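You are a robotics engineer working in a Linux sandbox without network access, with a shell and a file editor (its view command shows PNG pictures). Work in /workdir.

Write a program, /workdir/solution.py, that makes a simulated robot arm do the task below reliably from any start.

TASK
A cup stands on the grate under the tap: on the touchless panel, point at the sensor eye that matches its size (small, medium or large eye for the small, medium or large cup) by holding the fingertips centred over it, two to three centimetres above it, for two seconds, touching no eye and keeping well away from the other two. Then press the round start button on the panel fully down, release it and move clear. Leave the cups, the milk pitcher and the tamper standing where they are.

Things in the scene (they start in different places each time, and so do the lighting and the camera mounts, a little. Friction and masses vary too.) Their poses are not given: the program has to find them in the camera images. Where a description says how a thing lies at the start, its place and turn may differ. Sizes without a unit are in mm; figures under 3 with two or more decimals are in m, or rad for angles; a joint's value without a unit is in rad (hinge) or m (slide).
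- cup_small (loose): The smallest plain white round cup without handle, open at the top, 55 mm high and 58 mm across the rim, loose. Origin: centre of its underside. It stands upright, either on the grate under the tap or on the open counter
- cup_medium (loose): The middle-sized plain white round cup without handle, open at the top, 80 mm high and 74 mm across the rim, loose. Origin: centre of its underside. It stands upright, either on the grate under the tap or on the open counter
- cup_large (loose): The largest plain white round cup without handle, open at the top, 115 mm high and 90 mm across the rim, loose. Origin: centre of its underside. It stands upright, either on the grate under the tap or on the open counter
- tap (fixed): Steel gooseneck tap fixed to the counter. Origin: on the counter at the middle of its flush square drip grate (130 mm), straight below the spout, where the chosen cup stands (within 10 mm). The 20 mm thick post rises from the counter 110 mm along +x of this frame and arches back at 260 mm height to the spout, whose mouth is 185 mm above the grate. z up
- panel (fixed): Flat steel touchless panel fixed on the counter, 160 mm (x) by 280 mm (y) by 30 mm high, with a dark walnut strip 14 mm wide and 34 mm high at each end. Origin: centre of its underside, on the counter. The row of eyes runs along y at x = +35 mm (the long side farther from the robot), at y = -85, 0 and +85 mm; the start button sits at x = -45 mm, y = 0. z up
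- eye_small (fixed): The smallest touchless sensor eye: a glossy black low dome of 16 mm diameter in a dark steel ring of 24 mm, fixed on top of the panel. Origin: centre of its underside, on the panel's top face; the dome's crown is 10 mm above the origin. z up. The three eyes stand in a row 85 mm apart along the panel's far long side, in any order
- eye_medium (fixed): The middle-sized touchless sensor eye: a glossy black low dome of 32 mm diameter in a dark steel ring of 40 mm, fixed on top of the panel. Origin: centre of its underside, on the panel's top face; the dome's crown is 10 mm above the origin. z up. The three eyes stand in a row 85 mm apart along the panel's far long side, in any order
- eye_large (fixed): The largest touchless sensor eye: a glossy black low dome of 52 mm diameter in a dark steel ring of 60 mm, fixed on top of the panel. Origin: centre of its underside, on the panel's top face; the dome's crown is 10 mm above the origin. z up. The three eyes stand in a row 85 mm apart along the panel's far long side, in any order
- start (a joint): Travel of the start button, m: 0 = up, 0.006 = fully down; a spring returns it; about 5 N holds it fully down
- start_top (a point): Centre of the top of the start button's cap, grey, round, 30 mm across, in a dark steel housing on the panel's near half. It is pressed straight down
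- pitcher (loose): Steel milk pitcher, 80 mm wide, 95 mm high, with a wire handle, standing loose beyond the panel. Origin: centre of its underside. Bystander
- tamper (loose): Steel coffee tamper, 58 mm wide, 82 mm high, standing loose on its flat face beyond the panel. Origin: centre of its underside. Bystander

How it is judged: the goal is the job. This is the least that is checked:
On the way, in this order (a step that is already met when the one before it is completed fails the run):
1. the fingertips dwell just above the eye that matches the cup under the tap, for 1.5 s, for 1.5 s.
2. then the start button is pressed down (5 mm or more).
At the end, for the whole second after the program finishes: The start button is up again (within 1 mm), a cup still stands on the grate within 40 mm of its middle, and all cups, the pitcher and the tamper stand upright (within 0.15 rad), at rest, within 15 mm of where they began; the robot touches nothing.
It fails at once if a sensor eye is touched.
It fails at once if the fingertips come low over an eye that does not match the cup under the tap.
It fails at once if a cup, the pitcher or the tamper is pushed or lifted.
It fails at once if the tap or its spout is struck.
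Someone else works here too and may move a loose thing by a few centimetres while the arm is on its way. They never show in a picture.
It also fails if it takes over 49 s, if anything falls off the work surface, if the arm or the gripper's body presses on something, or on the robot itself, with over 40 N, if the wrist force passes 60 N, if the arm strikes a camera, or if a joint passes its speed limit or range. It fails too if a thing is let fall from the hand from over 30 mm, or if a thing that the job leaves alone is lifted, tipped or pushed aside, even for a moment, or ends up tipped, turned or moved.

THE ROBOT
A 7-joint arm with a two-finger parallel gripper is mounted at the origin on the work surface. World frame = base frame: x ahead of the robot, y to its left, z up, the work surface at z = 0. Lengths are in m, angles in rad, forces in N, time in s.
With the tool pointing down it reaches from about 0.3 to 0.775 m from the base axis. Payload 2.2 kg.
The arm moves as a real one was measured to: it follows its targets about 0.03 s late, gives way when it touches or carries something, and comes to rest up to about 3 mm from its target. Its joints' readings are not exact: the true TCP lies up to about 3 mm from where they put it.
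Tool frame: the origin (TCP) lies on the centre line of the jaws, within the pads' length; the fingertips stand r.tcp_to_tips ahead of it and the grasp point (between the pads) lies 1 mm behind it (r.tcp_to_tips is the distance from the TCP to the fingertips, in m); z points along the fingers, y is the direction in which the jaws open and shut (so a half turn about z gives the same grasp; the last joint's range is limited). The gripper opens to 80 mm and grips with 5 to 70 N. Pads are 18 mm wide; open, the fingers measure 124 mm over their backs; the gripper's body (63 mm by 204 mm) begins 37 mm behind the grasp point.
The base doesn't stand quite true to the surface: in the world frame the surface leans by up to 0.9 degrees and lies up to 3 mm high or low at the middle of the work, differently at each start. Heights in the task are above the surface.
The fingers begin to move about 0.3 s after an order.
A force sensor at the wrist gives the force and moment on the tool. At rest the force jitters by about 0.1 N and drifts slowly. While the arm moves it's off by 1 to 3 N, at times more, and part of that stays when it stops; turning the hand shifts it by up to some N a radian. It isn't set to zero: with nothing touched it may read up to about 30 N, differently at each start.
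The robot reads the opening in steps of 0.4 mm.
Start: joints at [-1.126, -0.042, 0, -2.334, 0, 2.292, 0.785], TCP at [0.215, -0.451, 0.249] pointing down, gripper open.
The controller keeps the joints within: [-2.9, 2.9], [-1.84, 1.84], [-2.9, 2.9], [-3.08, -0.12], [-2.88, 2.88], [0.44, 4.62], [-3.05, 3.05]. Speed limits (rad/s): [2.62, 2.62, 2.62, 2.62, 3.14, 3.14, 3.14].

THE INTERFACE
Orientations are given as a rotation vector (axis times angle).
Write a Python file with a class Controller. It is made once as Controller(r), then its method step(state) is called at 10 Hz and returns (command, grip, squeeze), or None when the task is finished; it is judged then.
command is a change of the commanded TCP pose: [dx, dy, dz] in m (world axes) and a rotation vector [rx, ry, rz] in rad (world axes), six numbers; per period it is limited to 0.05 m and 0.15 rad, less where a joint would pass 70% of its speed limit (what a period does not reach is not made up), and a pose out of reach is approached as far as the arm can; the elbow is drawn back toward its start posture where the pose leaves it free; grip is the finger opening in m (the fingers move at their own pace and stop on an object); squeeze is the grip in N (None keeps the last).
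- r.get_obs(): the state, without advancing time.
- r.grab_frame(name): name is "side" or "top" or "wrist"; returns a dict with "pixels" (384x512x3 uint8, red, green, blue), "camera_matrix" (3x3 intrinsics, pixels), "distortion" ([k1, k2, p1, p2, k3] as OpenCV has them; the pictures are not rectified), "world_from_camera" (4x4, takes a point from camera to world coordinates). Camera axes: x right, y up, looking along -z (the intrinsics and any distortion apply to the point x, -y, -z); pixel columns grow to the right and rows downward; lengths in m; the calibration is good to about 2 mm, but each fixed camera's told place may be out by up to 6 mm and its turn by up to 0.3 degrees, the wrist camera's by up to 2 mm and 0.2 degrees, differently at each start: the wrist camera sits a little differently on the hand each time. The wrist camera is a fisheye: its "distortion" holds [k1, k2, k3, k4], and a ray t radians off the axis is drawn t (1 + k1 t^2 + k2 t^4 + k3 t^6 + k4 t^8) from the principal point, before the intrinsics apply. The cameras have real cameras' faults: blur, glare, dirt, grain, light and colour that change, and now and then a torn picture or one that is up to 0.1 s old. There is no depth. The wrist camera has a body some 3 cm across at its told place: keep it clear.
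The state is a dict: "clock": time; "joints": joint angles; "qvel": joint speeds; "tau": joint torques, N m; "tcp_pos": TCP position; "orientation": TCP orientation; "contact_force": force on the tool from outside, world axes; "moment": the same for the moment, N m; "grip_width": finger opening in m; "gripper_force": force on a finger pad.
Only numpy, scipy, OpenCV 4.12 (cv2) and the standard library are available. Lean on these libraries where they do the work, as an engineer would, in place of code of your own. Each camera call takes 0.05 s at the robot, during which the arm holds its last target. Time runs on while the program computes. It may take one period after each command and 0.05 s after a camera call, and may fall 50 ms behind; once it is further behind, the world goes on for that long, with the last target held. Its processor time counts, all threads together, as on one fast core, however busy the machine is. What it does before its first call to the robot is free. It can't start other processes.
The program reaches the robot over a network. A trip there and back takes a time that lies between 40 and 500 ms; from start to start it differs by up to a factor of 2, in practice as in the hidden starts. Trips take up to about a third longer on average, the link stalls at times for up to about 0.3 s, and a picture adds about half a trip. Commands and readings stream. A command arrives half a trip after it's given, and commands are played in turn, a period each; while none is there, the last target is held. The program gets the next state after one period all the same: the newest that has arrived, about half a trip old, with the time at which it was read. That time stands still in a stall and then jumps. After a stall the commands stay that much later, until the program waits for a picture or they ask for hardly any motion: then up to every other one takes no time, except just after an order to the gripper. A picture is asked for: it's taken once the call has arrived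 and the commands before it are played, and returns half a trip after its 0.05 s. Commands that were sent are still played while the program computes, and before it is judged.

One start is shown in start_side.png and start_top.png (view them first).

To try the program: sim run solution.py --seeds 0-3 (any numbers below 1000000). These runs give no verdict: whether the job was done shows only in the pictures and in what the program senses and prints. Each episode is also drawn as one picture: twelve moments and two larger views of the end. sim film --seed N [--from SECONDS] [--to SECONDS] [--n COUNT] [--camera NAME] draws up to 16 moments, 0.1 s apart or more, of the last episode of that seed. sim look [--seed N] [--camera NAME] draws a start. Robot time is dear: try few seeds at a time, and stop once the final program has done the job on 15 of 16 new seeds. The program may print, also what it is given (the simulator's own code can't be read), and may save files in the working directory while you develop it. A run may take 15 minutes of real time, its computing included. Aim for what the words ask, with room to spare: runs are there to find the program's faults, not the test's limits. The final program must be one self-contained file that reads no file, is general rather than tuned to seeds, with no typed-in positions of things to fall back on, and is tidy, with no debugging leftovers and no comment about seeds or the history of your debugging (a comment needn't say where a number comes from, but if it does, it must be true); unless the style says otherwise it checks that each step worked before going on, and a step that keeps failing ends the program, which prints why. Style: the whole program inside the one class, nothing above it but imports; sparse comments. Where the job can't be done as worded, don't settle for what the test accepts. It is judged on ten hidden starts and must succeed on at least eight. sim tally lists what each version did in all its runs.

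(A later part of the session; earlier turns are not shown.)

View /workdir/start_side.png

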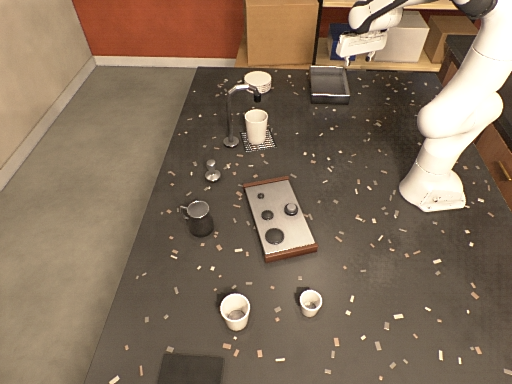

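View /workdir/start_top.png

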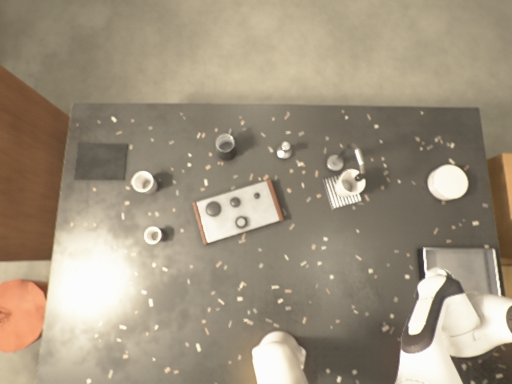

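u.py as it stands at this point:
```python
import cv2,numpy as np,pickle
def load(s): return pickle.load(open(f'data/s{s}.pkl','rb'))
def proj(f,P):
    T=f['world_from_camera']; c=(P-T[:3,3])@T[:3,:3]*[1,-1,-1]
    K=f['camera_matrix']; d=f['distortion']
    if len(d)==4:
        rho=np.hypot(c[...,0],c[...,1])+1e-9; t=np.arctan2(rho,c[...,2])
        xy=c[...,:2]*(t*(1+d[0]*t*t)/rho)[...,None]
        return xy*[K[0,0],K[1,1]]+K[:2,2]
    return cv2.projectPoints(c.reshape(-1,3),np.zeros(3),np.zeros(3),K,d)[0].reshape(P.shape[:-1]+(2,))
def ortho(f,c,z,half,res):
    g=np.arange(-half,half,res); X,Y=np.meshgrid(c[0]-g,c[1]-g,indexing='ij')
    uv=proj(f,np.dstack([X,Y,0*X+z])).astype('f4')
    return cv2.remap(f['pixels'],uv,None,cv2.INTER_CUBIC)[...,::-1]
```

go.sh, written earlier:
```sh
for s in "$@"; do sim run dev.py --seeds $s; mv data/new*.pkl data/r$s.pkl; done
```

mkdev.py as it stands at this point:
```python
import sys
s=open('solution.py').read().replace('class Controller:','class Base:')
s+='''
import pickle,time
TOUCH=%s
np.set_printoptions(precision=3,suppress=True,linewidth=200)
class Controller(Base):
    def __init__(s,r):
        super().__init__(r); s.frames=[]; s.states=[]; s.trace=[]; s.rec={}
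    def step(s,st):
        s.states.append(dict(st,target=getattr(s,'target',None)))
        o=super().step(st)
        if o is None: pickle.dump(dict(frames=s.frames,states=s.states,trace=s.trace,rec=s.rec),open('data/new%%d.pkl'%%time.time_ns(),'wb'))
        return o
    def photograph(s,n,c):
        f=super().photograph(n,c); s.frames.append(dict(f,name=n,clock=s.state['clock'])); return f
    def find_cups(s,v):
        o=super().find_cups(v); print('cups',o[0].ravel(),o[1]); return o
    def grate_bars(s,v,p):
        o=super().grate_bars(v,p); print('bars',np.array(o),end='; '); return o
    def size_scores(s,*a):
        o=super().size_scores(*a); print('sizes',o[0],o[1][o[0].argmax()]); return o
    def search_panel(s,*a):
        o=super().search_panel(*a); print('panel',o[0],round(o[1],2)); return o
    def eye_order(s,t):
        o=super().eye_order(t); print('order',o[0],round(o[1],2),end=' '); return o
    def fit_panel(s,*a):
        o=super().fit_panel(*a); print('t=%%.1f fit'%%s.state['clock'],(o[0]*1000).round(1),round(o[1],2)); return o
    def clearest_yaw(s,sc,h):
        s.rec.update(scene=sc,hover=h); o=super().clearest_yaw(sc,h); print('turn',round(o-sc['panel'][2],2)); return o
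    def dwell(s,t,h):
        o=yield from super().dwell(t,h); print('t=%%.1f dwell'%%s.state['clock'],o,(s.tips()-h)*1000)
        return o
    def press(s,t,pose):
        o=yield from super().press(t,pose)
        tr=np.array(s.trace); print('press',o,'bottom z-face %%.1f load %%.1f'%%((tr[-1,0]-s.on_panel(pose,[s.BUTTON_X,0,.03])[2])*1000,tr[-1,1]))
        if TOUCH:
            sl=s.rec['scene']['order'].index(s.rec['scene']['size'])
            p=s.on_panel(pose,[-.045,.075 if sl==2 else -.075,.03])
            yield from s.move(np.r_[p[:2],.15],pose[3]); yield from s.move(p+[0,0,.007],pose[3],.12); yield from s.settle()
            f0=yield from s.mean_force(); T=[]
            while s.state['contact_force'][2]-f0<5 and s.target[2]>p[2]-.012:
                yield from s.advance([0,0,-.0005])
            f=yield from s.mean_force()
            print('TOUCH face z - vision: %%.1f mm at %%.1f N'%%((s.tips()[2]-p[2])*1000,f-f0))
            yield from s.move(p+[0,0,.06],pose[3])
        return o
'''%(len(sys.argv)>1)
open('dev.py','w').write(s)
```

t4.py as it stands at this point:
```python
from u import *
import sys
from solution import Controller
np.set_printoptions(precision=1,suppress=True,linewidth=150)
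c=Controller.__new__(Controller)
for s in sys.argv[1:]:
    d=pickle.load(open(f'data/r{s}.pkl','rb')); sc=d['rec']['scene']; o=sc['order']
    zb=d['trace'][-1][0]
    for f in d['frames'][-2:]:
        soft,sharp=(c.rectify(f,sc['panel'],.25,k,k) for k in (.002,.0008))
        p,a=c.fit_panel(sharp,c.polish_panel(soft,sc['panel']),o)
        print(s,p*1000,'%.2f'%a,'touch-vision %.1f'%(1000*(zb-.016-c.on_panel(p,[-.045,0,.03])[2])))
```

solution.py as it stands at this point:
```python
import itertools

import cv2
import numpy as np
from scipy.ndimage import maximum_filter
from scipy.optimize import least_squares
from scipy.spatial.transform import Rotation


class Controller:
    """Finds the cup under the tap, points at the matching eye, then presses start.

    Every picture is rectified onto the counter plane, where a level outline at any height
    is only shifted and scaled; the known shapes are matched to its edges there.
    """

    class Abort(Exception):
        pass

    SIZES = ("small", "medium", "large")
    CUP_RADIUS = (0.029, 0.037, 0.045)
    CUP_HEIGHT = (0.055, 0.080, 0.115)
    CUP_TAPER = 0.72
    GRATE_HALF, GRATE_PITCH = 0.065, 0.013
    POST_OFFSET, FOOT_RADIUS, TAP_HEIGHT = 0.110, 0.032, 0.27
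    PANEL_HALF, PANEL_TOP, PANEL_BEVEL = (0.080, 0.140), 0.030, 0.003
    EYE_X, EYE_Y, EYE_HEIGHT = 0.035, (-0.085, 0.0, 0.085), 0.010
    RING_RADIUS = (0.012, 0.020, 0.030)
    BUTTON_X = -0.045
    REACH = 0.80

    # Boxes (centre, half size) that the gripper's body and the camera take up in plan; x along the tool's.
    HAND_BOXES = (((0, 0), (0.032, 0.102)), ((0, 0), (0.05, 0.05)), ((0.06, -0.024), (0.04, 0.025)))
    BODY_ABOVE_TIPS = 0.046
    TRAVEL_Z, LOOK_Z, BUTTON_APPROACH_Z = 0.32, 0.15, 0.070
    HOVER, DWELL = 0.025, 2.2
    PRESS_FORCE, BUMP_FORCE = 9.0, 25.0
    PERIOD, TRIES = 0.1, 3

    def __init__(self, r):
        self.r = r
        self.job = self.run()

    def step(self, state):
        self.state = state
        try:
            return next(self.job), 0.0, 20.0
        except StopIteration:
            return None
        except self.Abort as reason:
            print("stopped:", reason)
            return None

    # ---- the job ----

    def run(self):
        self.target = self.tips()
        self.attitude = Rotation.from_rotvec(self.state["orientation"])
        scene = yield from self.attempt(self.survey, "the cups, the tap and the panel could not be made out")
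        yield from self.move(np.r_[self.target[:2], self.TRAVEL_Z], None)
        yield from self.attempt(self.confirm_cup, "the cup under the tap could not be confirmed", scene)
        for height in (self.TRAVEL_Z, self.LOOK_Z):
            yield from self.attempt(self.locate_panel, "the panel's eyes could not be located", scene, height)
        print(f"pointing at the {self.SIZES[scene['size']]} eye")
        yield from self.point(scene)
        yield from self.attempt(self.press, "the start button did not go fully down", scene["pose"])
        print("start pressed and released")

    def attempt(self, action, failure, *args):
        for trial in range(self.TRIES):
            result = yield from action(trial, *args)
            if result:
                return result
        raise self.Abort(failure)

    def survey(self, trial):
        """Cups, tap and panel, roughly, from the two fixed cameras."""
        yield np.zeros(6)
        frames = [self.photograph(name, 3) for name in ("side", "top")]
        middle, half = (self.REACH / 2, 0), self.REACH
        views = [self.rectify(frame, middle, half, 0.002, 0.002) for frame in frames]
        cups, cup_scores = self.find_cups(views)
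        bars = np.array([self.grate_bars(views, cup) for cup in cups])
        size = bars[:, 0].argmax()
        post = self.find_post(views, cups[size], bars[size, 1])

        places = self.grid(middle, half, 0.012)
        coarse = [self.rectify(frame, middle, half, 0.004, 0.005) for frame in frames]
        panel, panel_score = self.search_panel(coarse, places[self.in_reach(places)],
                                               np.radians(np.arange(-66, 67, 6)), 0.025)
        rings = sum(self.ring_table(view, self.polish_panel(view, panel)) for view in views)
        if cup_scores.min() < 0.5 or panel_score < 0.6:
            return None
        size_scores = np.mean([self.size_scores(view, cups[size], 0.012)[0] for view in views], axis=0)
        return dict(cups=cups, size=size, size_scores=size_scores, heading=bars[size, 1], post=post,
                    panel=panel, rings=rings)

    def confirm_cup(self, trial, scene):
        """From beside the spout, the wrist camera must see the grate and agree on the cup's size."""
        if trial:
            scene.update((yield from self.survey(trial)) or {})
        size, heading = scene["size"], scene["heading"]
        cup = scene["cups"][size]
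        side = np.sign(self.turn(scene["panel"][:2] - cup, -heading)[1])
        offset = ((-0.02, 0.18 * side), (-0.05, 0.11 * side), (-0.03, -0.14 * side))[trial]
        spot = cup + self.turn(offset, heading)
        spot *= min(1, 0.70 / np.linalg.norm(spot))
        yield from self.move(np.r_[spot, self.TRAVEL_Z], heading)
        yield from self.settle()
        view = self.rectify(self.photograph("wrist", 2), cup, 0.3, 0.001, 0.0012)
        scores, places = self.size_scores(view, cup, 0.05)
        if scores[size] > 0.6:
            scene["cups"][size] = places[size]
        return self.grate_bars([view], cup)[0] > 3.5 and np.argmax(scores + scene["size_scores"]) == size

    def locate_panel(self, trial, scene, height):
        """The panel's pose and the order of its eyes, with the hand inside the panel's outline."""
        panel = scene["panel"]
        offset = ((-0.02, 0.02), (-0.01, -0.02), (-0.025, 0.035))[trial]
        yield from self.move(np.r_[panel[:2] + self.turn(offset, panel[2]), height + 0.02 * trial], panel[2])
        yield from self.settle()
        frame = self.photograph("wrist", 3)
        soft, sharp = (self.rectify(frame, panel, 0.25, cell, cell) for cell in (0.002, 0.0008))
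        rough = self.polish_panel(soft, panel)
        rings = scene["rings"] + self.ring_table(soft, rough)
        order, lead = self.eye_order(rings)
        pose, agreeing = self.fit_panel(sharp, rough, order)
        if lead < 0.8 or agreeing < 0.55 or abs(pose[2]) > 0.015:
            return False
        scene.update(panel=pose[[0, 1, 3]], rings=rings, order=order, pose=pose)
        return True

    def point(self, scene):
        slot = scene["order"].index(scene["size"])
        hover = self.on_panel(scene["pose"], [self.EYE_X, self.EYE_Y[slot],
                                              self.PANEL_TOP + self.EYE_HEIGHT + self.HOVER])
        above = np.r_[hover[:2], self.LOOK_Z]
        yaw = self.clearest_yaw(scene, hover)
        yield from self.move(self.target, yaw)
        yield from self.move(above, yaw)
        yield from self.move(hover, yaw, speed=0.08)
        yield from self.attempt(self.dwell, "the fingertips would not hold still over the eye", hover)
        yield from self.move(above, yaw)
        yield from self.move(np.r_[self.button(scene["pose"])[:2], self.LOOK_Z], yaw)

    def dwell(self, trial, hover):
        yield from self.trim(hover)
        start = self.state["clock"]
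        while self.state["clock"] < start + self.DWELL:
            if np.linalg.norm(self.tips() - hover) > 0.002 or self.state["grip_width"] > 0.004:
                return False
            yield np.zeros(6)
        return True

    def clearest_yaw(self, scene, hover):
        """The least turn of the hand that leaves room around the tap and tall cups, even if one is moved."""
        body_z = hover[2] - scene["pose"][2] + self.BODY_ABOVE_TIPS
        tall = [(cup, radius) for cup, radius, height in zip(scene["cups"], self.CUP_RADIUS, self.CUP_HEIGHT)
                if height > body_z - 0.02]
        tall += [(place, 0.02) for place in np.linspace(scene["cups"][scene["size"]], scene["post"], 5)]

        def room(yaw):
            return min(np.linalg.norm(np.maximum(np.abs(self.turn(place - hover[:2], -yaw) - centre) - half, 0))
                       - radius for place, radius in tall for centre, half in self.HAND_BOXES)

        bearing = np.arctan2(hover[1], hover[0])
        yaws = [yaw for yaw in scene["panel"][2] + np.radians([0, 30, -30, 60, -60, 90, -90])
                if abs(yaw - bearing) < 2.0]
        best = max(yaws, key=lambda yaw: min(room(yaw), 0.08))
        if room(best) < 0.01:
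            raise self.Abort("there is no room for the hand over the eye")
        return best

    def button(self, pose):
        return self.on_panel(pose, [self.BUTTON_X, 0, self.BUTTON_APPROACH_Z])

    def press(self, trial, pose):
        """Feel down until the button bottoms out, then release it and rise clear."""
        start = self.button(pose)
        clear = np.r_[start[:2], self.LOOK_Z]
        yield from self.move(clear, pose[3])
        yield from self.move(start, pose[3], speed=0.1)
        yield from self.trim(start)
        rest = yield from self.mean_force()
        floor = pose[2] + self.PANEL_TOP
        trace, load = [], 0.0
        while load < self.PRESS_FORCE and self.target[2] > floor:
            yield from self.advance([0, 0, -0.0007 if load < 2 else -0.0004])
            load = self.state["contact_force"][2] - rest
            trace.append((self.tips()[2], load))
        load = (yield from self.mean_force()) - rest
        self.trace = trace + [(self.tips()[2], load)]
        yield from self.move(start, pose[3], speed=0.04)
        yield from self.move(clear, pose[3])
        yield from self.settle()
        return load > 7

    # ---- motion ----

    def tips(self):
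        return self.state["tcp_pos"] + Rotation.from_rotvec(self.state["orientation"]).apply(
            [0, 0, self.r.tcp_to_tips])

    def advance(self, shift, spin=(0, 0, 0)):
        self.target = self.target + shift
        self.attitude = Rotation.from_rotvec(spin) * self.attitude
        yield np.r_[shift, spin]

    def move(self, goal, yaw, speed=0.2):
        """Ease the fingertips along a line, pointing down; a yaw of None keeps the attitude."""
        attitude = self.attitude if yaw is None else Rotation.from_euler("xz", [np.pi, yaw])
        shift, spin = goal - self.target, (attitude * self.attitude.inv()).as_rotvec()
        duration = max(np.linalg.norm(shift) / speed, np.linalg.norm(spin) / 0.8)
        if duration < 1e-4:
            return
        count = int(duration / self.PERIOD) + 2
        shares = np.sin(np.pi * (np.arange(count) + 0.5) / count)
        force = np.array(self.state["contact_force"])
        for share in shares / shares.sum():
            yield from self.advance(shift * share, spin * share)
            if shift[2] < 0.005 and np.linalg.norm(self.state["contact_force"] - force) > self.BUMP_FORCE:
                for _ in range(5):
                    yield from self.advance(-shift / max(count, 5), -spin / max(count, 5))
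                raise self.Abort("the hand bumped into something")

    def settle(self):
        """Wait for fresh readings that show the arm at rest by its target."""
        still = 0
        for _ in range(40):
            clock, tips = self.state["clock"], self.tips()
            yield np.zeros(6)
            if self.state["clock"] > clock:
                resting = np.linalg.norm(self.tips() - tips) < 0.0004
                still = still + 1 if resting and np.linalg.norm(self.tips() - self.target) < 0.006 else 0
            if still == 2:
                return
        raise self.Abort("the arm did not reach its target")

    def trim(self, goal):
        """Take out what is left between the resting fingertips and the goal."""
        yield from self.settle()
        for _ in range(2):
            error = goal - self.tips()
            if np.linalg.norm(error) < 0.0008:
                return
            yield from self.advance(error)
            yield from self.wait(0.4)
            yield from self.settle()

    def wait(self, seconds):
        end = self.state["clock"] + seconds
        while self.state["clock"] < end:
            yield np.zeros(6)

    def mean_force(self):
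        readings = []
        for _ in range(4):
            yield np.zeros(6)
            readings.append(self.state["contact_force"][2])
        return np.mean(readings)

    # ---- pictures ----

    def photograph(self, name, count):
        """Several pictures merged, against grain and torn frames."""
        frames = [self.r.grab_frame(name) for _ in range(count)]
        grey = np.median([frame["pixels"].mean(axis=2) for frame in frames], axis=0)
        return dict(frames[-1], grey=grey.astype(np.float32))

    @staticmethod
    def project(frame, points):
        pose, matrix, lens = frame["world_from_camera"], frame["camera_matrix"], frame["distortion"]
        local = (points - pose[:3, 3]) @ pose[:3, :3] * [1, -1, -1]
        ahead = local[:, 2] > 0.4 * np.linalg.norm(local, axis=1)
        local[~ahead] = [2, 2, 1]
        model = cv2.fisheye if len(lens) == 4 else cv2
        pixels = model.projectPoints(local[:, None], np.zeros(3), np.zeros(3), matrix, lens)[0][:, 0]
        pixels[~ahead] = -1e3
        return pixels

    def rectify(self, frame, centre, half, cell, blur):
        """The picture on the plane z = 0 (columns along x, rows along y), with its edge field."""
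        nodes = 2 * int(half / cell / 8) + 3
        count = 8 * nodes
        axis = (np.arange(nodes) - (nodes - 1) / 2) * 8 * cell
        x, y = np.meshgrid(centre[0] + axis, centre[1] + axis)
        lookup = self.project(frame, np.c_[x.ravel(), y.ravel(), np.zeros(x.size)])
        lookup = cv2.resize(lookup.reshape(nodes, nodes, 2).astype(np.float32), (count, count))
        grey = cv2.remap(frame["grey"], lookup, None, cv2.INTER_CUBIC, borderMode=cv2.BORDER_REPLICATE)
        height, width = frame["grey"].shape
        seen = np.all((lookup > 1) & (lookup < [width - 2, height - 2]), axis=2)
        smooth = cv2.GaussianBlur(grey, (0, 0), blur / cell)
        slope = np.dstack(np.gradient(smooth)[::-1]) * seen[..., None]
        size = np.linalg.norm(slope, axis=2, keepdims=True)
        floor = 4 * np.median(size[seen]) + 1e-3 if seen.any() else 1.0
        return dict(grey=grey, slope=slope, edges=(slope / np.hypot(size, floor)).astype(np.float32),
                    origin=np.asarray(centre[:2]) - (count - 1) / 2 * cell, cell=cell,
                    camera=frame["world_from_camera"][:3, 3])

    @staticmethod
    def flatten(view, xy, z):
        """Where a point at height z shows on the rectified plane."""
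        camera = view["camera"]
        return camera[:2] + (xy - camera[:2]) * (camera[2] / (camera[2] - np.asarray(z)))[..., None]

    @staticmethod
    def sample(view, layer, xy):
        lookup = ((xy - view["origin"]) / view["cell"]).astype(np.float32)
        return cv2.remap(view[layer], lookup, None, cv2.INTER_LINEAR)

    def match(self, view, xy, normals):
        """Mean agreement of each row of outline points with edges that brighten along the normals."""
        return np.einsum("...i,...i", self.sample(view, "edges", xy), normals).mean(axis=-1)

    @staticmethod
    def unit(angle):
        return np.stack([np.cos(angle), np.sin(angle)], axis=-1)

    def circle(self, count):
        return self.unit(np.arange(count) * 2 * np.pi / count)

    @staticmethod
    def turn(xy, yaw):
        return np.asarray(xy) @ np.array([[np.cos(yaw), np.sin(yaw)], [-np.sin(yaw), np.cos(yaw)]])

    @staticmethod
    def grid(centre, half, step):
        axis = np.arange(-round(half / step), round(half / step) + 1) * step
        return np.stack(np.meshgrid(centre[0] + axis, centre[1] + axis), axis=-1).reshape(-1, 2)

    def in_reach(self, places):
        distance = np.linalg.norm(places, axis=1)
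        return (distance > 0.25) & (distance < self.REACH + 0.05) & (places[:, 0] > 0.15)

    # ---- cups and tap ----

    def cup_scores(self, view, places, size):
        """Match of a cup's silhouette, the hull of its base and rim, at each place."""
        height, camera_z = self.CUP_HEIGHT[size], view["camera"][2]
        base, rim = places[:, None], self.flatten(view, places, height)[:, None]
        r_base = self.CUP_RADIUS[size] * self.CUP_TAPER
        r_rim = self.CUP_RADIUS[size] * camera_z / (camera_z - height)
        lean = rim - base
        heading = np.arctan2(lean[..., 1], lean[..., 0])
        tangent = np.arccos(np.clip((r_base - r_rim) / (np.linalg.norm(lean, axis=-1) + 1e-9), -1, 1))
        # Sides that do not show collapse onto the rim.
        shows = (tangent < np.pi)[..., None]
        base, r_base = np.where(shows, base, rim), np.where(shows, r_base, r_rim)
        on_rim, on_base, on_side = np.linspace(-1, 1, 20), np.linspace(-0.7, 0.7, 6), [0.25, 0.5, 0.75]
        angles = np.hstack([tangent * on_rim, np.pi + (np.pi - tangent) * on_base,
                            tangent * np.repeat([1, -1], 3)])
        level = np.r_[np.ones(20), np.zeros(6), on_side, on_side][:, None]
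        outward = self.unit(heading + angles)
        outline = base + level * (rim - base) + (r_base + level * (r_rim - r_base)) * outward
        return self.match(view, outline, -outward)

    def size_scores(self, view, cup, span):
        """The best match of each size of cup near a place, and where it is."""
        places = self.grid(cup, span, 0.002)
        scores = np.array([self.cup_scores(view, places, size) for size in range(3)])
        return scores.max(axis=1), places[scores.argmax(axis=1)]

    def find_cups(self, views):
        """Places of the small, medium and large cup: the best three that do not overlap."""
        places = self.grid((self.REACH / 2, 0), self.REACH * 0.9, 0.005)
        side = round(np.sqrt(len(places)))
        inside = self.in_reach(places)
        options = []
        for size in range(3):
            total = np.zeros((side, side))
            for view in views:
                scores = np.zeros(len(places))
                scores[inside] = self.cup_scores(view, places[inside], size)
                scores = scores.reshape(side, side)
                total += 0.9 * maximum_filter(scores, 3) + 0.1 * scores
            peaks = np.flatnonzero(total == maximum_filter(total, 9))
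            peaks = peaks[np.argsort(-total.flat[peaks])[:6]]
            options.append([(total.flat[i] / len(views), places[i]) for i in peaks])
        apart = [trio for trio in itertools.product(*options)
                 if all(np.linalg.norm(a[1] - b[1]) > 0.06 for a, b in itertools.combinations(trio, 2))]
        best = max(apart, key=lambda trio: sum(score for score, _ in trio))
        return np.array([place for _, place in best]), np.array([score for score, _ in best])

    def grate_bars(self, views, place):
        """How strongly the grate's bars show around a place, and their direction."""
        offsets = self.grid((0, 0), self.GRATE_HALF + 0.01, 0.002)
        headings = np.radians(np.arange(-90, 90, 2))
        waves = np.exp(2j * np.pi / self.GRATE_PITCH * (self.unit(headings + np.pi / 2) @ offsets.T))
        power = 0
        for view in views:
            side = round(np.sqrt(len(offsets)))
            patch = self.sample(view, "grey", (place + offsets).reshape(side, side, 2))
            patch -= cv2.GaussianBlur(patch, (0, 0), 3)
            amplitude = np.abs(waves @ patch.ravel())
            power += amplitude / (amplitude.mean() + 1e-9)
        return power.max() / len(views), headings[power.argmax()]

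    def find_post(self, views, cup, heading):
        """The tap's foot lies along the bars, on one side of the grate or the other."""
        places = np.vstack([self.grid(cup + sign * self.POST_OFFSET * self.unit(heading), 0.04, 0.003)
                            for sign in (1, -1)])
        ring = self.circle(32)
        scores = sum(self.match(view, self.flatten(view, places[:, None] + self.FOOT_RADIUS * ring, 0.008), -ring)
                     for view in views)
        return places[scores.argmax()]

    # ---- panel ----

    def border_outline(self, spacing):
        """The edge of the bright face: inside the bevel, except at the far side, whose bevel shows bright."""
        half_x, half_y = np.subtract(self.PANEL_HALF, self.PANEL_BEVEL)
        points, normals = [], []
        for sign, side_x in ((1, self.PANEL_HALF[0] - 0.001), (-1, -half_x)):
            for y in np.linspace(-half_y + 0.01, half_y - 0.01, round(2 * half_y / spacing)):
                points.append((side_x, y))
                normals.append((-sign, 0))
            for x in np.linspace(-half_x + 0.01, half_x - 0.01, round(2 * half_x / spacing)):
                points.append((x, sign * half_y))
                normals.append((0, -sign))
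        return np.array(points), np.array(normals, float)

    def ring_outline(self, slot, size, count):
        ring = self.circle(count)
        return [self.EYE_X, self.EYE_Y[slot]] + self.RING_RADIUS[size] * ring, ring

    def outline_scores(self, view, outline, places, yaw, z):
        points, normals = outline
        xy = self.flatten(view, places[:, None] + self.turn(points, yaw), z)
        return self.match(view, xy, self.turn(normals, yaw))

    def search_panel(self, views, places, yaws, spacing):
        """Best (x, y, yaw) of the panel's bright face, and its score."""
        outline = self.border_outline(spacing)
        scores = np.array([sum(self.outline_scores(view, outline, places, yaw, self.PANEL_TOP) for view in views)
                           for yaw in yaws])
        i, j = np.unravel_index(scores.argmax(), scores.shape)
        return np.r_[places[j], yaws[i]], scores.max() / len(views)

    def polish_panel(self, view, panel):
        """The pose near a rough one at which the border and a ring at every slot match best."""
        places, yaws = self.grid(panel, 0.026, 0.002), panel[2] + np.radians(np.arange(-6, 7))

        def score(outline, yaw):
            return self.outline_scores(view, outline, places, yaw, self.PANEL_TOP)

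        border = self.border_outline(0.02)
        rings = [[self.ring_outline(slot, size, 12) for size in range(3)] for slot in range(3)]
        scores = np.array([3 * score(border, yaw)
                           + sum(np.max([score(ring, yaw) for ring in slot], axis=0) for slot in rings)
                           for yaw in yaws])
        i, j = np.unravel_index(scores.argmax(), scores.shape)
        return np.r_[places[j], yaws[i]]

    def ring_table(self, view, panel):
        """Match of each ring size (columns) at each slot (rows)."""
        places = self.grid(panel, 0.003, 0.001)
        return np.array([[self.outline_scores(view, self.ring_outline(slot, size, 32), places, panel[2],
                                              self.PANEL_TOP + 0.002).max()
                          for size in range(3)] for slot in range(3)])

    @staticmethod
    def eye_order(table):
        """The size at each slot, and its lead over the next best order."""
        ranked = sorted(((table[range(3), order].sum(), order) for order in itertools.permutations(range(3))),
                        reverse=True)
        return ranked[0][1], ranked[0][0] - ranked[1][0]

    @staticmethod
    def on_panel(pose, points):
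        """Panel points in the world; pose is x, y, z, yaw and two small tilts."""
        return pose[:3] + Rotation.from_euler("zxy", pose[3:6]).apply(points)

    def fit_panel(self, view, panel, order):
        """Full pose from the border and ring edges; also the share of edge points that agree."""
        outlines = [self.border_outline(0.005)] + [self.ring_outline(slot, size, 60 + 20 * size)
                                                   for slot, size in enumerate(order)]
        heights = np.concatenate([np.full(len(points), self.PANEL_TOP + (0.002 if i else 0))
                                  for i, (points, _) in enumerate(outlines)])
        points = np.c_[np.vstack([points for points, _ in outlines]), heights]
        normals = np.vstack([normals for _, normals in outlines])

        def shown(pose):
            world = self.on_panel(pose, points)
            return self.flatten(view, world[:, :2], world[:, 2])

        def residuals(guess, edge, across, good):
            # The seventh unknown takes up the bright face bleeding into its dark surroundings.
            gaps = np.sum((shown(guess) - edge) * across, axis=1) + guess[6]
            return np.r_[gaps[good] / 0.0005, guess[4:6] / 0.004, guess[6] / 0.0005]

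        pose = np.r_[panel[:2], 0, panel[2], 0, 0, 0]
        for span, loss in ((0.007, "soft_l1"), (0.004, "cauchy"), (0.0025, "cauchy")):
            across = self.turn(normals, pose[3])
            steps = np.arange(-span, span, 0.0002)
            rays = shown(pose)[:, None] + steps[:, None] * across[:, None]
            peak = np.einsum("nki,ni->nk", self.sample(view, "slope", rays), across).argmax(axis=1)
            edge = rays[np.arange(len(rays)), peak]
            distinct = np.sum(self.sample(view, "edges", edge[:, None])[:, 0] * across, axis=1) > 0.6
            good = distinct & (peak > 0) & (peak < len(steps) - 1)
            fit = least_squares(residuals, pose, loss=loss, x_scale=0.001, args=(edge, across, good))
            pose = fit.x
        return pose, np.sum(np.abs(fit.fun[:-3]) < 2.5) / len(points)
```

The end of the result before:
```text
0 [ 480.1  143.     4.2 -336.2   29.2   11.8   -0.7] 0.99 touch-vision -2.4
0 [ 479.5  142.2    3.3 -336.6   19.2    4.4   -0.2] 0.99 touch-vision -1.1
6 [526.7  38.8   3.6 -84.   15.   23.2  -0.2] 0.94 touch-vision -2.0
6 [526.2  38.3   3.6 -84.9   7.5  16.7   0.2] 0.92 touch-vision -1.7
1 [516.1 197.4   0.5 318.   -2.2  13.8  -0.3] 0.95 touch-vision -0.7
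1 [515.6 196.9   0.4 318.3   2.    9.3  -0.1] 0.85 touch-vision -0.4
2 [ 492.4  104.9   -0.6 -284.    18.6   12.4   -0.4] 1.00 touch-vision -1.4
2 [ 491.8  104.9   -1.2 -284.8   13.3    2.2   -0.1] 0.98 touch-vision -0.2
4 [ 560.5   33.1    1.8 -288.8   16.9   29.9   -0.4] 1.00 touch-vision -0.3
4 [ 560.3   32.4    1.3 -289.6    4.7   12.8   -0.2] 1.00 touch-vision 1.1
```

```bash
cd /workdir; python3 - <<'E'
s=open('solution.py').read()
a=s.index("        floor = pose[2] + self.PANEL_TOP"); b=s.index("    # ---- motion ----")
s=s[:a]+'''        face = self.on_panel(pose, [self.BUTTON_X, 0, self.PANEL_TOP])[2]
        last_free, load = self.tips()[2], 0.0
        while load < self.PRESS_FORCE and self.target[2] > face:
            yield from self.advance([0, 0, -0.0007 if load < 2 else -0.0004])
            load = self.state["contact_force"][2] - rest
            if load < 0.8:
                last_free = self.tips()[2]
        load = (yield from self.mean_force()) - rest
        bottom = self.tips()[2]
        yield from self.move(start, pose[3], speed=0.04)
        yield from self.move(clear, pose[3])
        yield from self.settle()
        print(f"start button gave {1000 * (last_free - bottom):.1f} mm under {load:.1f} N, "
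              f"to {1000 * (bottom - face):.1f} mm above the panel")
        return load > 0.8 * self.PRESS_FORCE and last_free - bottom > 0.0045

'''+s[b:]
s=s.replace('''        if trial:
            scene.update((yield from self.survey(trial)) or {})
''','''        if trial == self.TRIES - 1:
            yield from self.move(self.out_of_view, None)
            scene.update((yield from self.survey(trial)) or {})
''')
s=s.replace('''        scene = yield from self.attempt(self.survey''','''        self.out_of_view = np.r_[self.target[:2], self.TRAVEL_Z]
        scene = yield from self.attempt(self.survey''')
s=s.replace("self.move(np.r_[self.target[:2], self.TRAVEL_Z], None)","self.move(self.out_of_view, None)")
s=s.replace("(-0.03, -0.14 * side))","(0.0, 0.15 * side))")
open('solution.py','w').write(s)
d=open('mkdev.py').read()
a=d.index("        tr=np.array"); b=d.index("        if TOUCH")
d=d[:a]+d[b:]
d=d.replace(""".replace('class Controller:','class Base:')""",""".replace('class Controller:','class Base:').replace("        if room(best) < 0.01:","        print('room',np.array([room(y) for y in yaws]))\\n        if room(best) < 0.01:")""")
open('mkdev.py','w').write(d)
E
python3 mkdev.py; bash go.sh 3 5 7 8 9 10 2>&1 | grep -v -e '1 run'
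```

```text
seed 3: ran (31.48 s, 0.96 s of it while the program computed)
  peaks (forces smoothed over 0.04 s; joint_speed as a share of its limit): {'wrist_N': 12.67, 'joint_speed': 0.37}
  printed:
    cups [ 0.635  0.435  0.34   0.39   0.58  -0.27 ] [0.958 0.929 0.948]
    bars [1.989 0.524]; bars [1.633 0.524]; bars [ 5.204 -0.454]; panel [0.472 0.012 0.105] 0.93
    sizes [0.564 0.421 0.974] [ 0.58  -0.268]
    sizes [0.388 0.302 0.938] [ 0.584 -0.272]
    sizes [0.354 0.281 0.712] [ 0.584 -0.262]
    bars [ 8.738 -0.419]; order (2, 1, 0) 3.43 t=7.3 fit [472.8  11.1  -3.3  59.8  14.7  -3.1  -0.3] 0.99
    order (2, 1, 0) 4.55 t=9.2 fit [472.2  10.8  -3.7  59.4   8.4  -9.8  -0.1] 0.97
    pointing at the large eye
    room [0.051 0.052 0.056 0.07  0.053 0.099 0.066]
    turn 1.57
    t=16.9 dwell True [0.172 0.171 0.449]
    start button gave 6.6 mm under 11.6 N, to 14.9 mm above the panel
    start pressed and released
seed 3 drawn, picture: /workdir/pics/film_15_3.png
seed 5: ran (28.03 s, 0.8 s of it while the program computed)
  peaks (forces smoothed over 0.04 s; joint_speed as a share of its limit): {'wrist_N': 11.57, 'joint_speed': 0.38}
  printed:
    cups [ 0.445  0.46   0.56   0.43   0.555 -0.255] [0.968 0.956 0.851]
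    bars [1.81  0.559]; bars [ 1.819 -0.14 ]; bars [ 7.765 -0.07 ]; panel [ 0.46   0.216 -0.209] 0.85
    sizes [0.381 0.52  0.948] [ 0.557 -0.249]
    sizes [0.218 0.322 0.796] [ 0.555 -0.259]
    sizes [0.339 0.315 0.615] [ 0.561 -0.253]
    bars [ 8.577 -0.07 ]; order (1, 0, 2) 3.69 t=8.0 fit [ 465.2  221.1   -1.3 -148.2   25.     7.4   -0.2] 0.94
    order (1, 0, 2) 5.24 t=9.9 fit [ 464.5  220.6   -1.1 -149.3   22.8   -1.7    0.3] 0.87
    pointing at the large eye
    room [0.402 0.401 0.405 0.417 0.399 0.449]
    turn 0.0
    t=15.7 dwell True [-0.159 -0.147  0.134]
    start button gave 6.7 mm under 10.8 N, to 17.4 mm above the panel
    start pressed and released
seed 5 drawn, picture: /workdir/pics/film_16_5.png
seed 7: ran (29.18 s, 1.22 s of it while the program computed)
  peaks (forces smoothed over 0.04 s; joint_speed as a share of its limit): {'wrist_N': 11.43, 'joint_speed': 0.27}
  printed:
    cups [ 0.4    0.505  0.62   0.45   0.575 -0.235] [0.963 0.977 0.924]
    bars [1.915 0.803]; bars [1.991 0.   ]; bars [ 7.514 -0.384]; panel [ 0.532  0.192 -0.209] 0.96
    sizes [0.642 0.532 0.985] [ 0.575 -0.231]
    sizes [0.252 0.412 0.913] [ 0.573 -0.237]
    sizes [0.337 0.272 0.79 ] [ 0.577 -0.231]
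    bars [ 8.242 -0.349]; order (2, 1, 0) 3.86 t=8.3 fit [ 527.8  190.2    2.9 -188.2   28.6    1.6   -0.2] 0.96
    order (2, 1, 0) 5.19 t=10.1 fit [ 527.3  189.6    2.3 -188.9   17.5    0.3   -0.1] 0.96
    pointing at the large eye
    room [0.179 0.179 0.182 0.195 0.178 0.226 0.191]
    turn 0.0
    t=16.3 dwell True [-0.308 -0.033  0.273]
    start button gave 6.7 mm under 10.9 N, to 15.2 mm above the panel
    start pressed and released
seed 7 drawn, picture: /workdir/pics/film_17_7.png
seed 8: ran (28.47 s, 1.03 s of it while the program computed)
  peaks (forces smoothed over 0.04 s; joint_speed as a share of its limit): {'wrist_N': 13.22, 'joint_speed': 0.37}
  printed:
    cups [ 0.455 -0.305  0.645  0.375  0.37   0.355] [0.831 0.974 0.972]
    bars [10.079  0.035]; bars [2.182 0.942]; bars [1.914 0.977]; panel [0.484 0.108 0.209] 0.96
    sizes [0.979 0.241 0.177] [ 0.457 -0.309]
    sizes [0.728 0.48  0.275] [ 0.459 -0.301]
    sizes [0.847 0.33  0.259] [ 0.461 -0.291]
    bars [12.035  0.035]; order (2, 0, 1) 3.36 t=7.9 fit [489.7 113.2   0.4 203.1   6.   19.   -0.3] 0.99
    order (2, 0, 1) 4.46 t=9.9 fit [489.1 113.3   0.1 202.3   3.6   7.7  -0. ] 0.93
    pointing at the small eye
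    room [0.129 0.131 0.157 0.14  0.183 0.146 0.173]
    turn 0.0
    t=15.9 dwell True [-0.25   0.066  0.157]
    start button gave 6.7 mm under 12.0 N, to 15.4 mm above the panel
    start pressed and released
seed 8 drawn, picture: /workdir/pics/film_18_8.png
seed 9: ran (29.47 s, 1.88 s of it while the program computed)
  peaks (forces smoothed over 0.04 s; joint_speed as a share of its limit): {'wrist_N': 11.26, 'joint_speed': 0.29}
  printed:
    cups [ 0.58   0.465  0.445  0.49   0.595 -0.29 ] [0.798 0.865 0.627]
    bars [1.674 1.326]; bars [2.178 1.047]; bars [ 6.065 -0.279]; panel [0.556 0.108 0.209] 0.93
    sizes [0.592 0.534 0.988] [ 0.593 -0.284]
    sizes [0.16  0.175 0.363] [ 0.597 -0.3  ]
    sizes [0.453 0.271 0.864] [ 0.593 -0.298]
    bars [ 7.523 -0.279]; order (0, 1, 2) 3.85 t=9.1 fit [552.7 102.8  -0.6 197.4   1.   18.5  -0.3] 0.98
    order (0, 1, 2) 5.12 t=10.9 fit [551.6 102.3  -0.8 196.9   2.   10.2   0. ] 0.95
    pointing at the large eye
    room [0.341 0.348 0.339 0.382 0.338 0.391 0.341]
    turn 0.0
    t=16.7 dwell True [-0.221 -0.105  0.124]
    start button gave 6.7 mm under 10.7 N, to 15.6 mm above the panel
    start pressed and released
seed 9 drawn, picture: /workdir/pics/film_19_9.png
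seed 10: ran (30.91 s, 3.76 s of it while the program computed)
  peaks (forces smoothed over 0.04 s; joint_speed as a share of its limit): {'wrist_N': 12.09, 'joint_speed': 0.36}
  printed:
    cups [ 0.53  -0.23   0.455  0.47   0.59   0.445] [0.923 0.955 0.963]
    bars [8.678 0.   ]; bars [1.999 0.244]; bars [1.787 1.396]; panel [ 0.52   0.024 -0.209] 0.87
    sizes [0.983 0.312 0.196] [ 0.532 -0.224]
    sizes [0.912 0.572 0.262] [ 0.532 -0.234]
    sizes [0.851 0.343 0.291] [ 0.532 -0.23 ]
    bars [10.852  0.   ]; order (2, 0, 1) 3.14 t=10.2 fit [ 517.8   15.9    1.  -241.6   22.7   14.9   -0.2] 0.97
    order (2, 0, 1) 4.19 t=12.5 fit [ 517.    15.3    0.5 -243.4   14.7   13.4    0. ] 0.96
    pointing at the small eye
    room [0.11  0.11  0.113 0.124 0.106 0.157 0.119]
    turn 0.0
    t=18.3 dwell True [-0.257 -0.042  0.165]
    start button gave 6.8 mm under 11.2 N, to 16.3 mm above the panel
    start pressed and released
seed 10 drawn, picture: /workdir/pics/film_20_10.png
```

```bash
cd /workdir; sim film --seed 3 --from 9 --to 20 --n 6 --camera top; python3 -c "
import pickle,numpy as np,cv2
d=pickle.load(open('data/r9.pkl','rb'))
cv2.imwrite('m1.png',np.hstack([f['pixels'][...,::-1] for f in d['frames'][:3]]))
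"; ls -t pics | head -1
```

View /workdir/m1.png

View /workdir/pics/film_15_3.png

```text
picture: /workdir/pics/part_0_3.png
part_0_3.png
```

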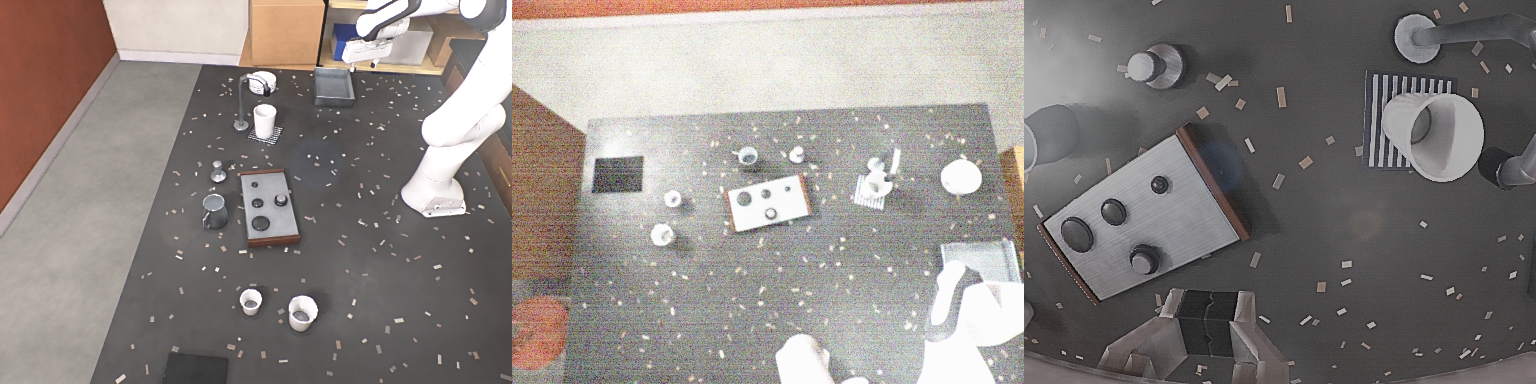

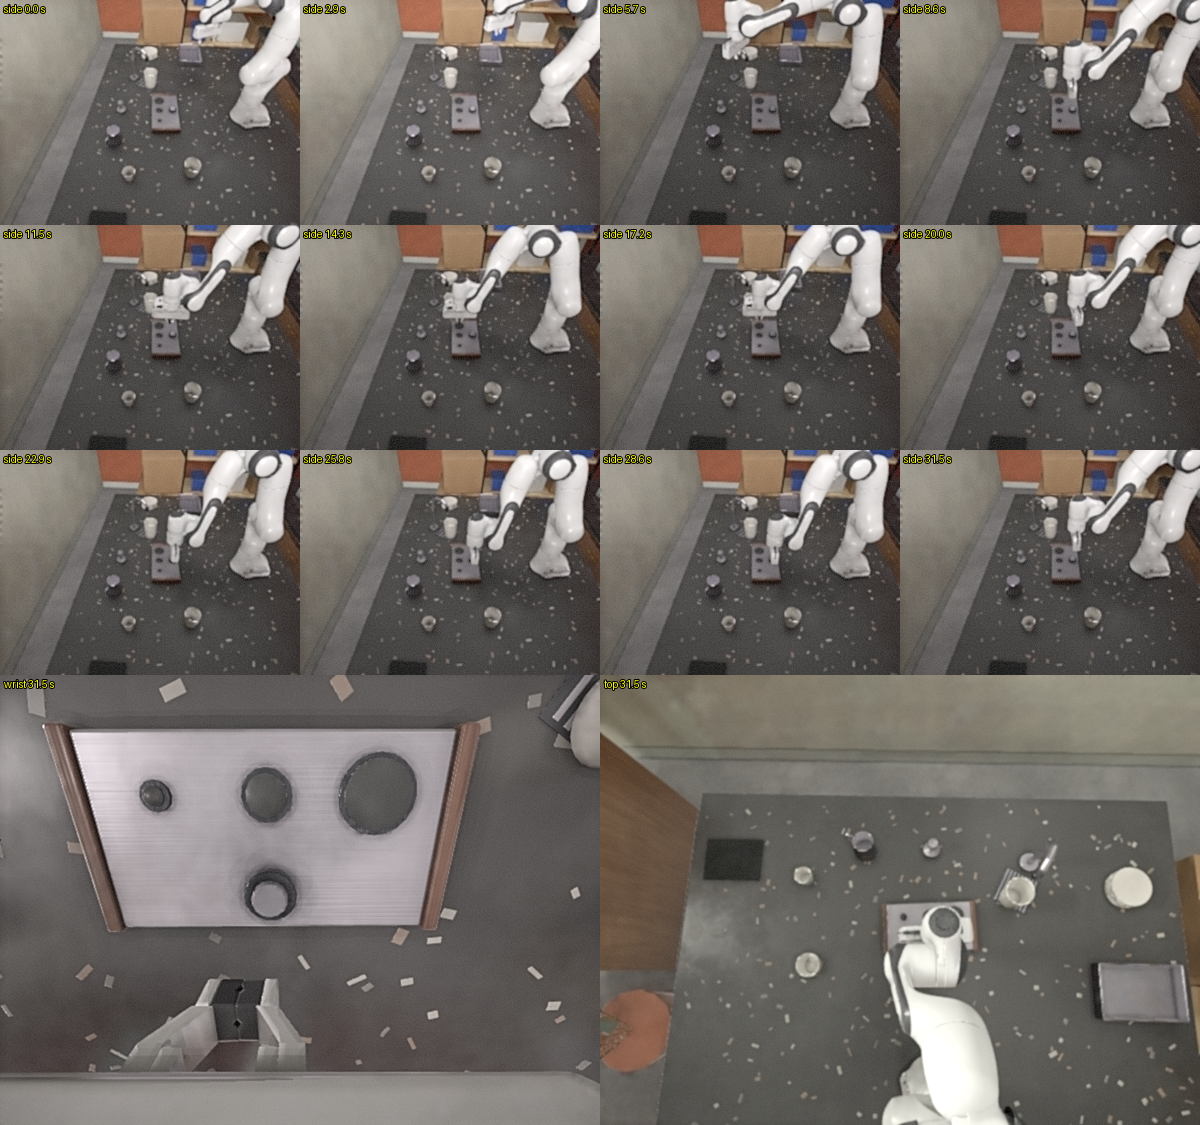

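```bash
cd /workdir; python3 - <<'E'
s=open('solution.py').read()
a=s.index("        cups, cup_scores = self.find_cups(views)"); b=s.index("        places = self.grid(middle, half, 0.012)")
s=s[:a]+'''        trio = self.find_cups(views)
        cups = np.array([cup["place"] for cup in trio])
        size = int(np.argmax([cup["bars"] for cup in trio]))
        heading = trio[size]["heading"]

'''+s[b:]
s=s.replace("if cup_scores.min() < 0.5 or panel_score < 0.6:","if min(cup[\"score\"] for cup in trio) < 0.4 or panel_score < 0.45:")
s=s.replace('''heading=bars[size, 1], post=post,
                    panel=panel, rings=rings)''','''heading=heading,
                    post=self.find_post(views, cups[size], heading), panel=panel, rings=rings)''')
s=s.replace('"""Places of the small, medium and large cup: the best three that do not overlap."""','"""The small, medium and large cup: the best three that stand apart, one of them on the grate."""')
a=s.index("            options.append([(total.flat"); b=s.index("    def find_post(")
s=s[:a]+'''            options.append([dict(place=places[i], score=total.flat[i] / len(views), bars=bars, heading=heading)
                            for i, bars, heading in zip(peaks, *self.grate_bars(views, places[peaks]))])
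        apart = [trio for trio in itertools.product(*options)
                 if all(np.linalg.norm(a["place"] - b["place"]) > 0.06 for a, b in itertools.combinations(trio, 2))]
        return max(apart, key=lambda trio: sum(cup["score"] for cup in trio)
                   + 0.2 * min(max(cup["bars"] for cup in trio), 4.0))

    def grate_bars(self, views, places):
        """How strongly the grate's bars show around each place, and their direction."""
        offsets = self.grid((0, 0), self.GRATE_HALF + 0.01, 0.002)
        side = round(np.sqrt(len(offsets)))
        headings = np.radians(np.arange(-90, 90, 2))
        waves = np.exp(2j * np.pi / self.GRATE_PITCH * (offsets @ self.unit(headings + np.pi / 2).T))
        strength = 0
        for view in views:
            patches = [self.sample(view, "grey", (place + offsets).reshape(side, side, 2)) for place in places]
            detail = np.array([(patch - cv2.GaussianBlur(patch, (0, 0), 3)).ravel() for patch in patches])
            amplitude = np.abs(detail @ waves)
            strength += amplitude / (amplitude.mean(axis=1, keepdims=True) + 1e-6) / len(views)
        return strength.max(axis=1), headings[strength.argmax(axis=1)]

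'''+s[b:]
s=s.replace("        return self.grate_bars([view], cup)[0] > 3.5 and","        bars, _ = self.grate_bars([view], [cup])\n        return bars[0] > 3.5 and")
s=s.replace("        offset = ((-0.02, 0.02), (-0.01, -0.02), (-0.025, 0.035))[trial]\n","        offset = np.multiply(((-0.02, 0.02), (-0.01, -0.02), (-0.025, 0.035))[trial], height / self.LOOK_Z)\n")
open('solution.py','w').write(s)
E
cat > t5.py <<'E'
from u import *
import sys
from solution import Controller
from multiprocessing import Pool
np.set_printoptions(precision=2,suppress=True,linewidth=150)
def job(s):
    cv2.setNumThreads(1)
    d=pickle.load(open(f'data/r{s}.pkl','rb')); sc=d['rec']['scene']; out=[]
    rng=np.random.default_rng(s)
    for cam,where in ((None,None),(1,'cup'),(0,'cup'),(1,'panel'),(0,'panel'),(1,'blur')):
        F=[dict(f) for f in d['frames'][:2]]
        if where=='blur':
            for f in F: f['grey']=(cv2.GaussianBlur(f['grey'],(0,0),.8)+rng.normal(0,4,(384,512))).astype('f4')
        elif where:
            p=sc['cups'][sc['size']] if where=='cup' else sc['panel'][:2]
            u=proj(F[cam],np.r_[p,.03][None])[0]; Y,X=np.mgrid[:384,:512]
            F[cam]['grey']=np.minimum(255,F[cam]['grey']+220*np.exp(-((X-u[0])**2+(Y-u[1])**2)/2/45**2)).astype('f4')
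        c=Controller.__new__(Controller); c.photograph=lambda n,k:F[n=='top']
        g=c.survey(0); next(g)
        try: next(g)
        except StopIteration as e: r=e.value
        if r is None: out.append('NONE'); continue
        ok=r['size']==sc['size'] and np.linalg.norm(r['cups'][r['size']]-sc['cups'][sc['size']])<.03
        out.append('%s/%s p%2.0f,%2.0f post%3.0f'%('ok' if ok else 'BAD','ok' if np.abs(r['cups']-sc['cups']).max()<.03 else 'sp',1000*np.abs(r['panel']-sc['panel'])[:2].max(),57*abs(r['panel'][2]-sc['panel'][2]),1000*np.linalg.norm(r['post']-sc['post'])))
    return s,out
for s,o in Pool(4).map(job,range(11)): print(s,' | '.join(o))
E
OMP_NUM_THREADS=1 python3 t5.py
```

```text
0 ok/ok p 5, 1 post  0 | BAD/sp p 5, 1 post483 | BAD/sp p 5, 1 post483 | ok/ok p 5, 1 post  0 | ok/ok p 5, 1 post  0 | ok/ok p 5, 1 post  0
1 ok/ok p 5, 0 post  0 | BAD/sp p 5, 0 post578 | ok/ok p 5, 0 post  5 | ok/ok p 5, 0 post  0 | ok/ok p 5, 0 post  0 | ok/ok p 5, 0 post  3
2 ok/ok p 5, 2 post  0 | BAD/sp p 5, 2 post416 | BAD/sp p 5, 2 post394 | ok/ok p 5, 2 post  0 | ok/ok p 5, 2 post  0 | ok/ok p 5, 2 post  0
3 ok/ok p 1, 3 post  0 | ok/ok p 1, 3 post  4 | BAD/sp p 1, 3 post438 | ok/ok p 1, 3 post  0 | ok/ok p 1, 3 post  0 | ok/ok p 1, 3 post  0
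4 ok/ok p 9, 1 post  0 | BAD/sp p 9, 1 post462 | ok/ok p 9, 1 post  3 | ok/ok p 9, 1 post  0 | ok/ok p 4, 1 post  0 | ok/ok p 9, 1 post  0
5 ok/ok p 5, 3 post  0 | ok/ok p 5, 3 post  3 | NONE | ok/ok p17, 3 post  0 | ok/ok p 5, 3 post  0 | ok/ok p 5, 3 post  0
6 ok/ok p 6, 1 post  0 | ok/ok p 6, 1 post  3 | ok/ok p 6, 1 post  2 | ok/ok p 6, 1 post  0 | ok/ok p 6, 1 post  2 | ok/ok p 6, 1 post  1
7 ok/ok p 5, 1 post  0 | ok/ok p 5, 1 post  3 | ok/ok p 5, 1 post  0 | ok/ok p 5, 1 post  0 | ok/ok p 5, 1 post  0 | ok/ok p 5, 1 post  0
8 ok/ok p 5, 0 post  0 | BAD/sp p 5, 0 post530 | BAD/sp p 5, 0 post530 | ok/ok p 5, 0 post  0 | ok/ok p 5, 0 post  0 | ok/ok p 5, 0 post  2
9 ok/ok p 6, 1 post  0 | ok/ok p 6, 1 post  2 | NONE | ok/ok p18, 1 post  1 | ok/ok p 6, 1 post  0 | ok/ok p 6, 1 post  9
10 ok/ok p 9, 2 post  0 | BAD/sp p 9, 2 post347 | BAD/sp p 3, 2 post279 | ok/ok p 9, 2 post  0 | ok/ok p 3, 2 post  0 | ok/ok p 9, 2 post  0
```

```bash
cd /workdir; python3 - <<'E'
s=open('solution.py').read()
s=s.replace('''    def match(self, view''','''    def trust(self, views, places):
        """Each view's share of the vote at each place: next to none where glare has washed it out."""
        weights = []
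        for view in views:
            grey = view["grey"]
            usable = cv2.blur((grey < 0.93 * np.percentile(grey, 99.5)).astype(np.float32),
                              (round(0.2 / view["cell"]),) * 2)
            column, row = ((places - view["origin"]) / view["cell"]).astype(int).clip(0, len(grey) - 1).T
            weights.append(usable[row, column] ** 2 + 0.02)
        return weights / np.sum(weights, axis=0)

    def match(self, view''')
s=s.replace('''        options = []
''','''        shares = self.trust(views, places)
        options = []
''')
s=s.replace('''            for view in views:
                scores = np.zeros(len(places))''','''            for view, share in zip(views, shares):
                scores = np.zeros(len(places))''')
s=s.replace("total += 0.9 * maximum_filter(scores, 3) + 0.1 * scores","# The cameras disagree by a few millimetres, so each may use a neighbouring place.\n                total += share.reshape(side, side) * (0.9 * maximum_filter(scores, 3) + 0.1 * scores)")
s=s.replace("score=total.flat[i] / len(views)","score=total.flat[i]").replace("[:6]]","[:8]]")
s=s.replace('''        for view in views:
            patches''','''        for view, share in zip(views, self.trust(views, places)):
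            patches''').replace("strength += amplitude / (amplitude.mean(axis=1, keepdims=True) + 1e-6) / len(views)","strength += share[:, None] * amplitude / (amplitude.mean(axis=1, keepdims=True) + 1e-6)")
s=s.replace("self.grate_bars([view], [cup])","self.grate_bars([view], cup[None])")
open('solution.py','w').write(s)
E
OMP_NUM_THREADS=1 python3 t5.py; sed -i 's/+220\*np.exp/+120*np.exp/' t5.py;  OMP_NUM_THREADS=1 python3 t5.py
```

```text
0 ok/ok p 5, 1 post  0 | ok/ok p 5, 1 post  6 | ok/ok p 5, 1 post  1 | ok/ok p 5, 1 post  0 | ok/ok p 5, 1 post  0 | ok/ok p 5, 1 post  0
1 ok/ok p 5, 0 post  0 | ok/ok p 5, 0 post  6 | ok/ok p 5, 0 post  5 | ok/ok p 5, 0 post  0 | ok/ok p 5, 0 post  0 | ok/ok p 5, 0 post  3
2 ok/ok p 5, 2 post  0 | ok/ok p 5, 2 post  4 | ok/ok p 5, 2 post  2 | ok/ok p 5, 2 post  0 | ok/ok p 5, 2 post  0 | ok/ok p 5, 2 post  0
3 ok/ok p 1, 3 post  0 | ok/ok p 1, 3 post  4 | ok/ok p 1, 3 post  2 | ok/ok p 1, 3 post  0 | ok/ok p 1, 3 post  0 | ok/ok p 1, 3 post  0
4 ok/ok p 9, 1 post  0 | ok/ok p 9, 1 post  4 | ok/ok p 9, 1 post  3 | ok/ok p 9, 1 post  0 | ok/ok p 4, 1 post  0 | ok/ok p 9, 1 post  0
5 ok/ok p 5, 3 post  0 | ok/ok p 5, 3 post  3 | ok/ok p 5, 3 post  1 | ok/ok p17, 3 post  0 | ok/ok p 5, 3 post  0 | ok/ok p 5, 3 post  0
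6 ok/ok p 6, 1 post  0 | ok/ok p 6, 1 post  3 | ok/ok p 6, 1 post  2 | ok/ok p 6, 1 post  0 | ok/ok p 6, 1 post  2 | ok/ok p 6, 1 post  1
7 ok/ok p 5, 1 post  0 | ok/ok p 5, 1 post  3 | ok/ok p 5, 1 post  0 | ok/ok p 5, 1 post  0 | ok/ok p 5, 1 post  0 | ok/ok p 5, 1 post  0
8 ok/ok p 5, 0 post  0 | ok/ok p 5, 0 post  6 | BAD/sp p 5, 0 post108 | ok/ok p 5, 0 post  0 | ok/ok p 5, 0 post  0 | ok/ok p 5, 0 post  2
9 ok/ok p 6, 1 post  0 | ok/ok p 6, 1 post  2 | NONE | ok/ok p18, 1 post  0 | ok/ok p 6, 1 post  0 | ok/ok p 6, 1 post  9
10 ok/ok p 9, 2 post  0 | ok/ok p 9, 2 post  5 | BAD/sp p 3, 2 post106 | ok/ok p 9, 2 post  0 | ok/ok p 3, 2 post  0 | ok/ok p 9, 2 post  0
0 ok/ok p 5, 1 post  0 | ok/ok p 5, 1 post  3 | ok/ok p 5, 1 post  3 | ok/ok p 5, 1 post  0 | ok/ok p 5, 1 post  0 | ok/ok p 5, 1 post  0
1 ok/ok p 5, 0 post  0 | ok/ok p 5, 0 post  2 | ok/ok p 5, 0 post  0 | ok/ok p 5, 0 post  0 | ok/ok p 5, 0 post  0 | ok/ok p 5, 0 post  3
2 ok/ok p 5, 2 post  0 | ok/ok p 5, 2 post  1 | ok/ok p 5, 2 post  0 | ok/ok p 5, 2 post  0 | ok/ok p 5, 2 post  0 | ok/ok p 5, 2 post  0
3 ok/ok p 1, 3 post  0 | ok/ok p 1, 3 post  0 | ok/ok p 1, 3 post  0 | ok/ok p 1, 3 post  0 | ok/ok p 1, 3 post  0 | ok/ok p 1, 3 post  0
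4 ok/ok p 9, 1 post  0 | ok/ok p 9, 1 post  2 | ok/ok p 9, 1 post  0 | ok/ok p 9, 1 post  0 | ok/ok p 9, 1 post  0 | ok/ok p 9, 1 post  0
5 ok/ok p 5, 3 post  0 | ok/ok p 5, 3 post  1 | ok/ok p 5, 3 post  1 | ok/ok p 5, 3 post  0 | ok/ok p 5, 3 post  0 | ok/ok p 5, 3 post  0
6 ok/ok p 6, 1 post  0 | ok/ok p 6, 1 post  0 | ok/ok p 6, 1 post  2 | ok/ok p 6, 1 post  0 | ok/ok p 6, 1 post  0 | ok/ok p 6, 1 post  1
7 ok/ok p 5, 1 post  0 | ok/ok p 5, 1 post  3 | ok/ok p 5, 1 post  0 | ok/ok p 5, 1 post  0 | ok/ok p 5, 1 post  0 | ok/ok p 5, 1 post  0
8 ok/ok p 5, 0 post  0 | ok/ok p 5, 0 post  1 | ok/ok p 5, 0 post  0 | ok/ok p 5, 0 post  0 | ok/ok p 5, 0 post  0 | ok/ok p 5, 0 post  2
9 ok/ok p 6, 1 post  0 | ok/ok p 6, 1 post  2 | ok/ok p 6, 1 post 13 | ok/ok p 6, 1 post  0 | ok/ok p 6, 1 post  0 | ok/ok p 6, 1 post  9
10 ok/ok p 9, 2 post  0 | ok/ok p 9, 2 post  1 | ok/ok p 9, 2 post  0 | ok/ok p 9, 2 post  0 | ok/ok p 9, 2 post  0 | ok/ok p 9, 2 post  0
```

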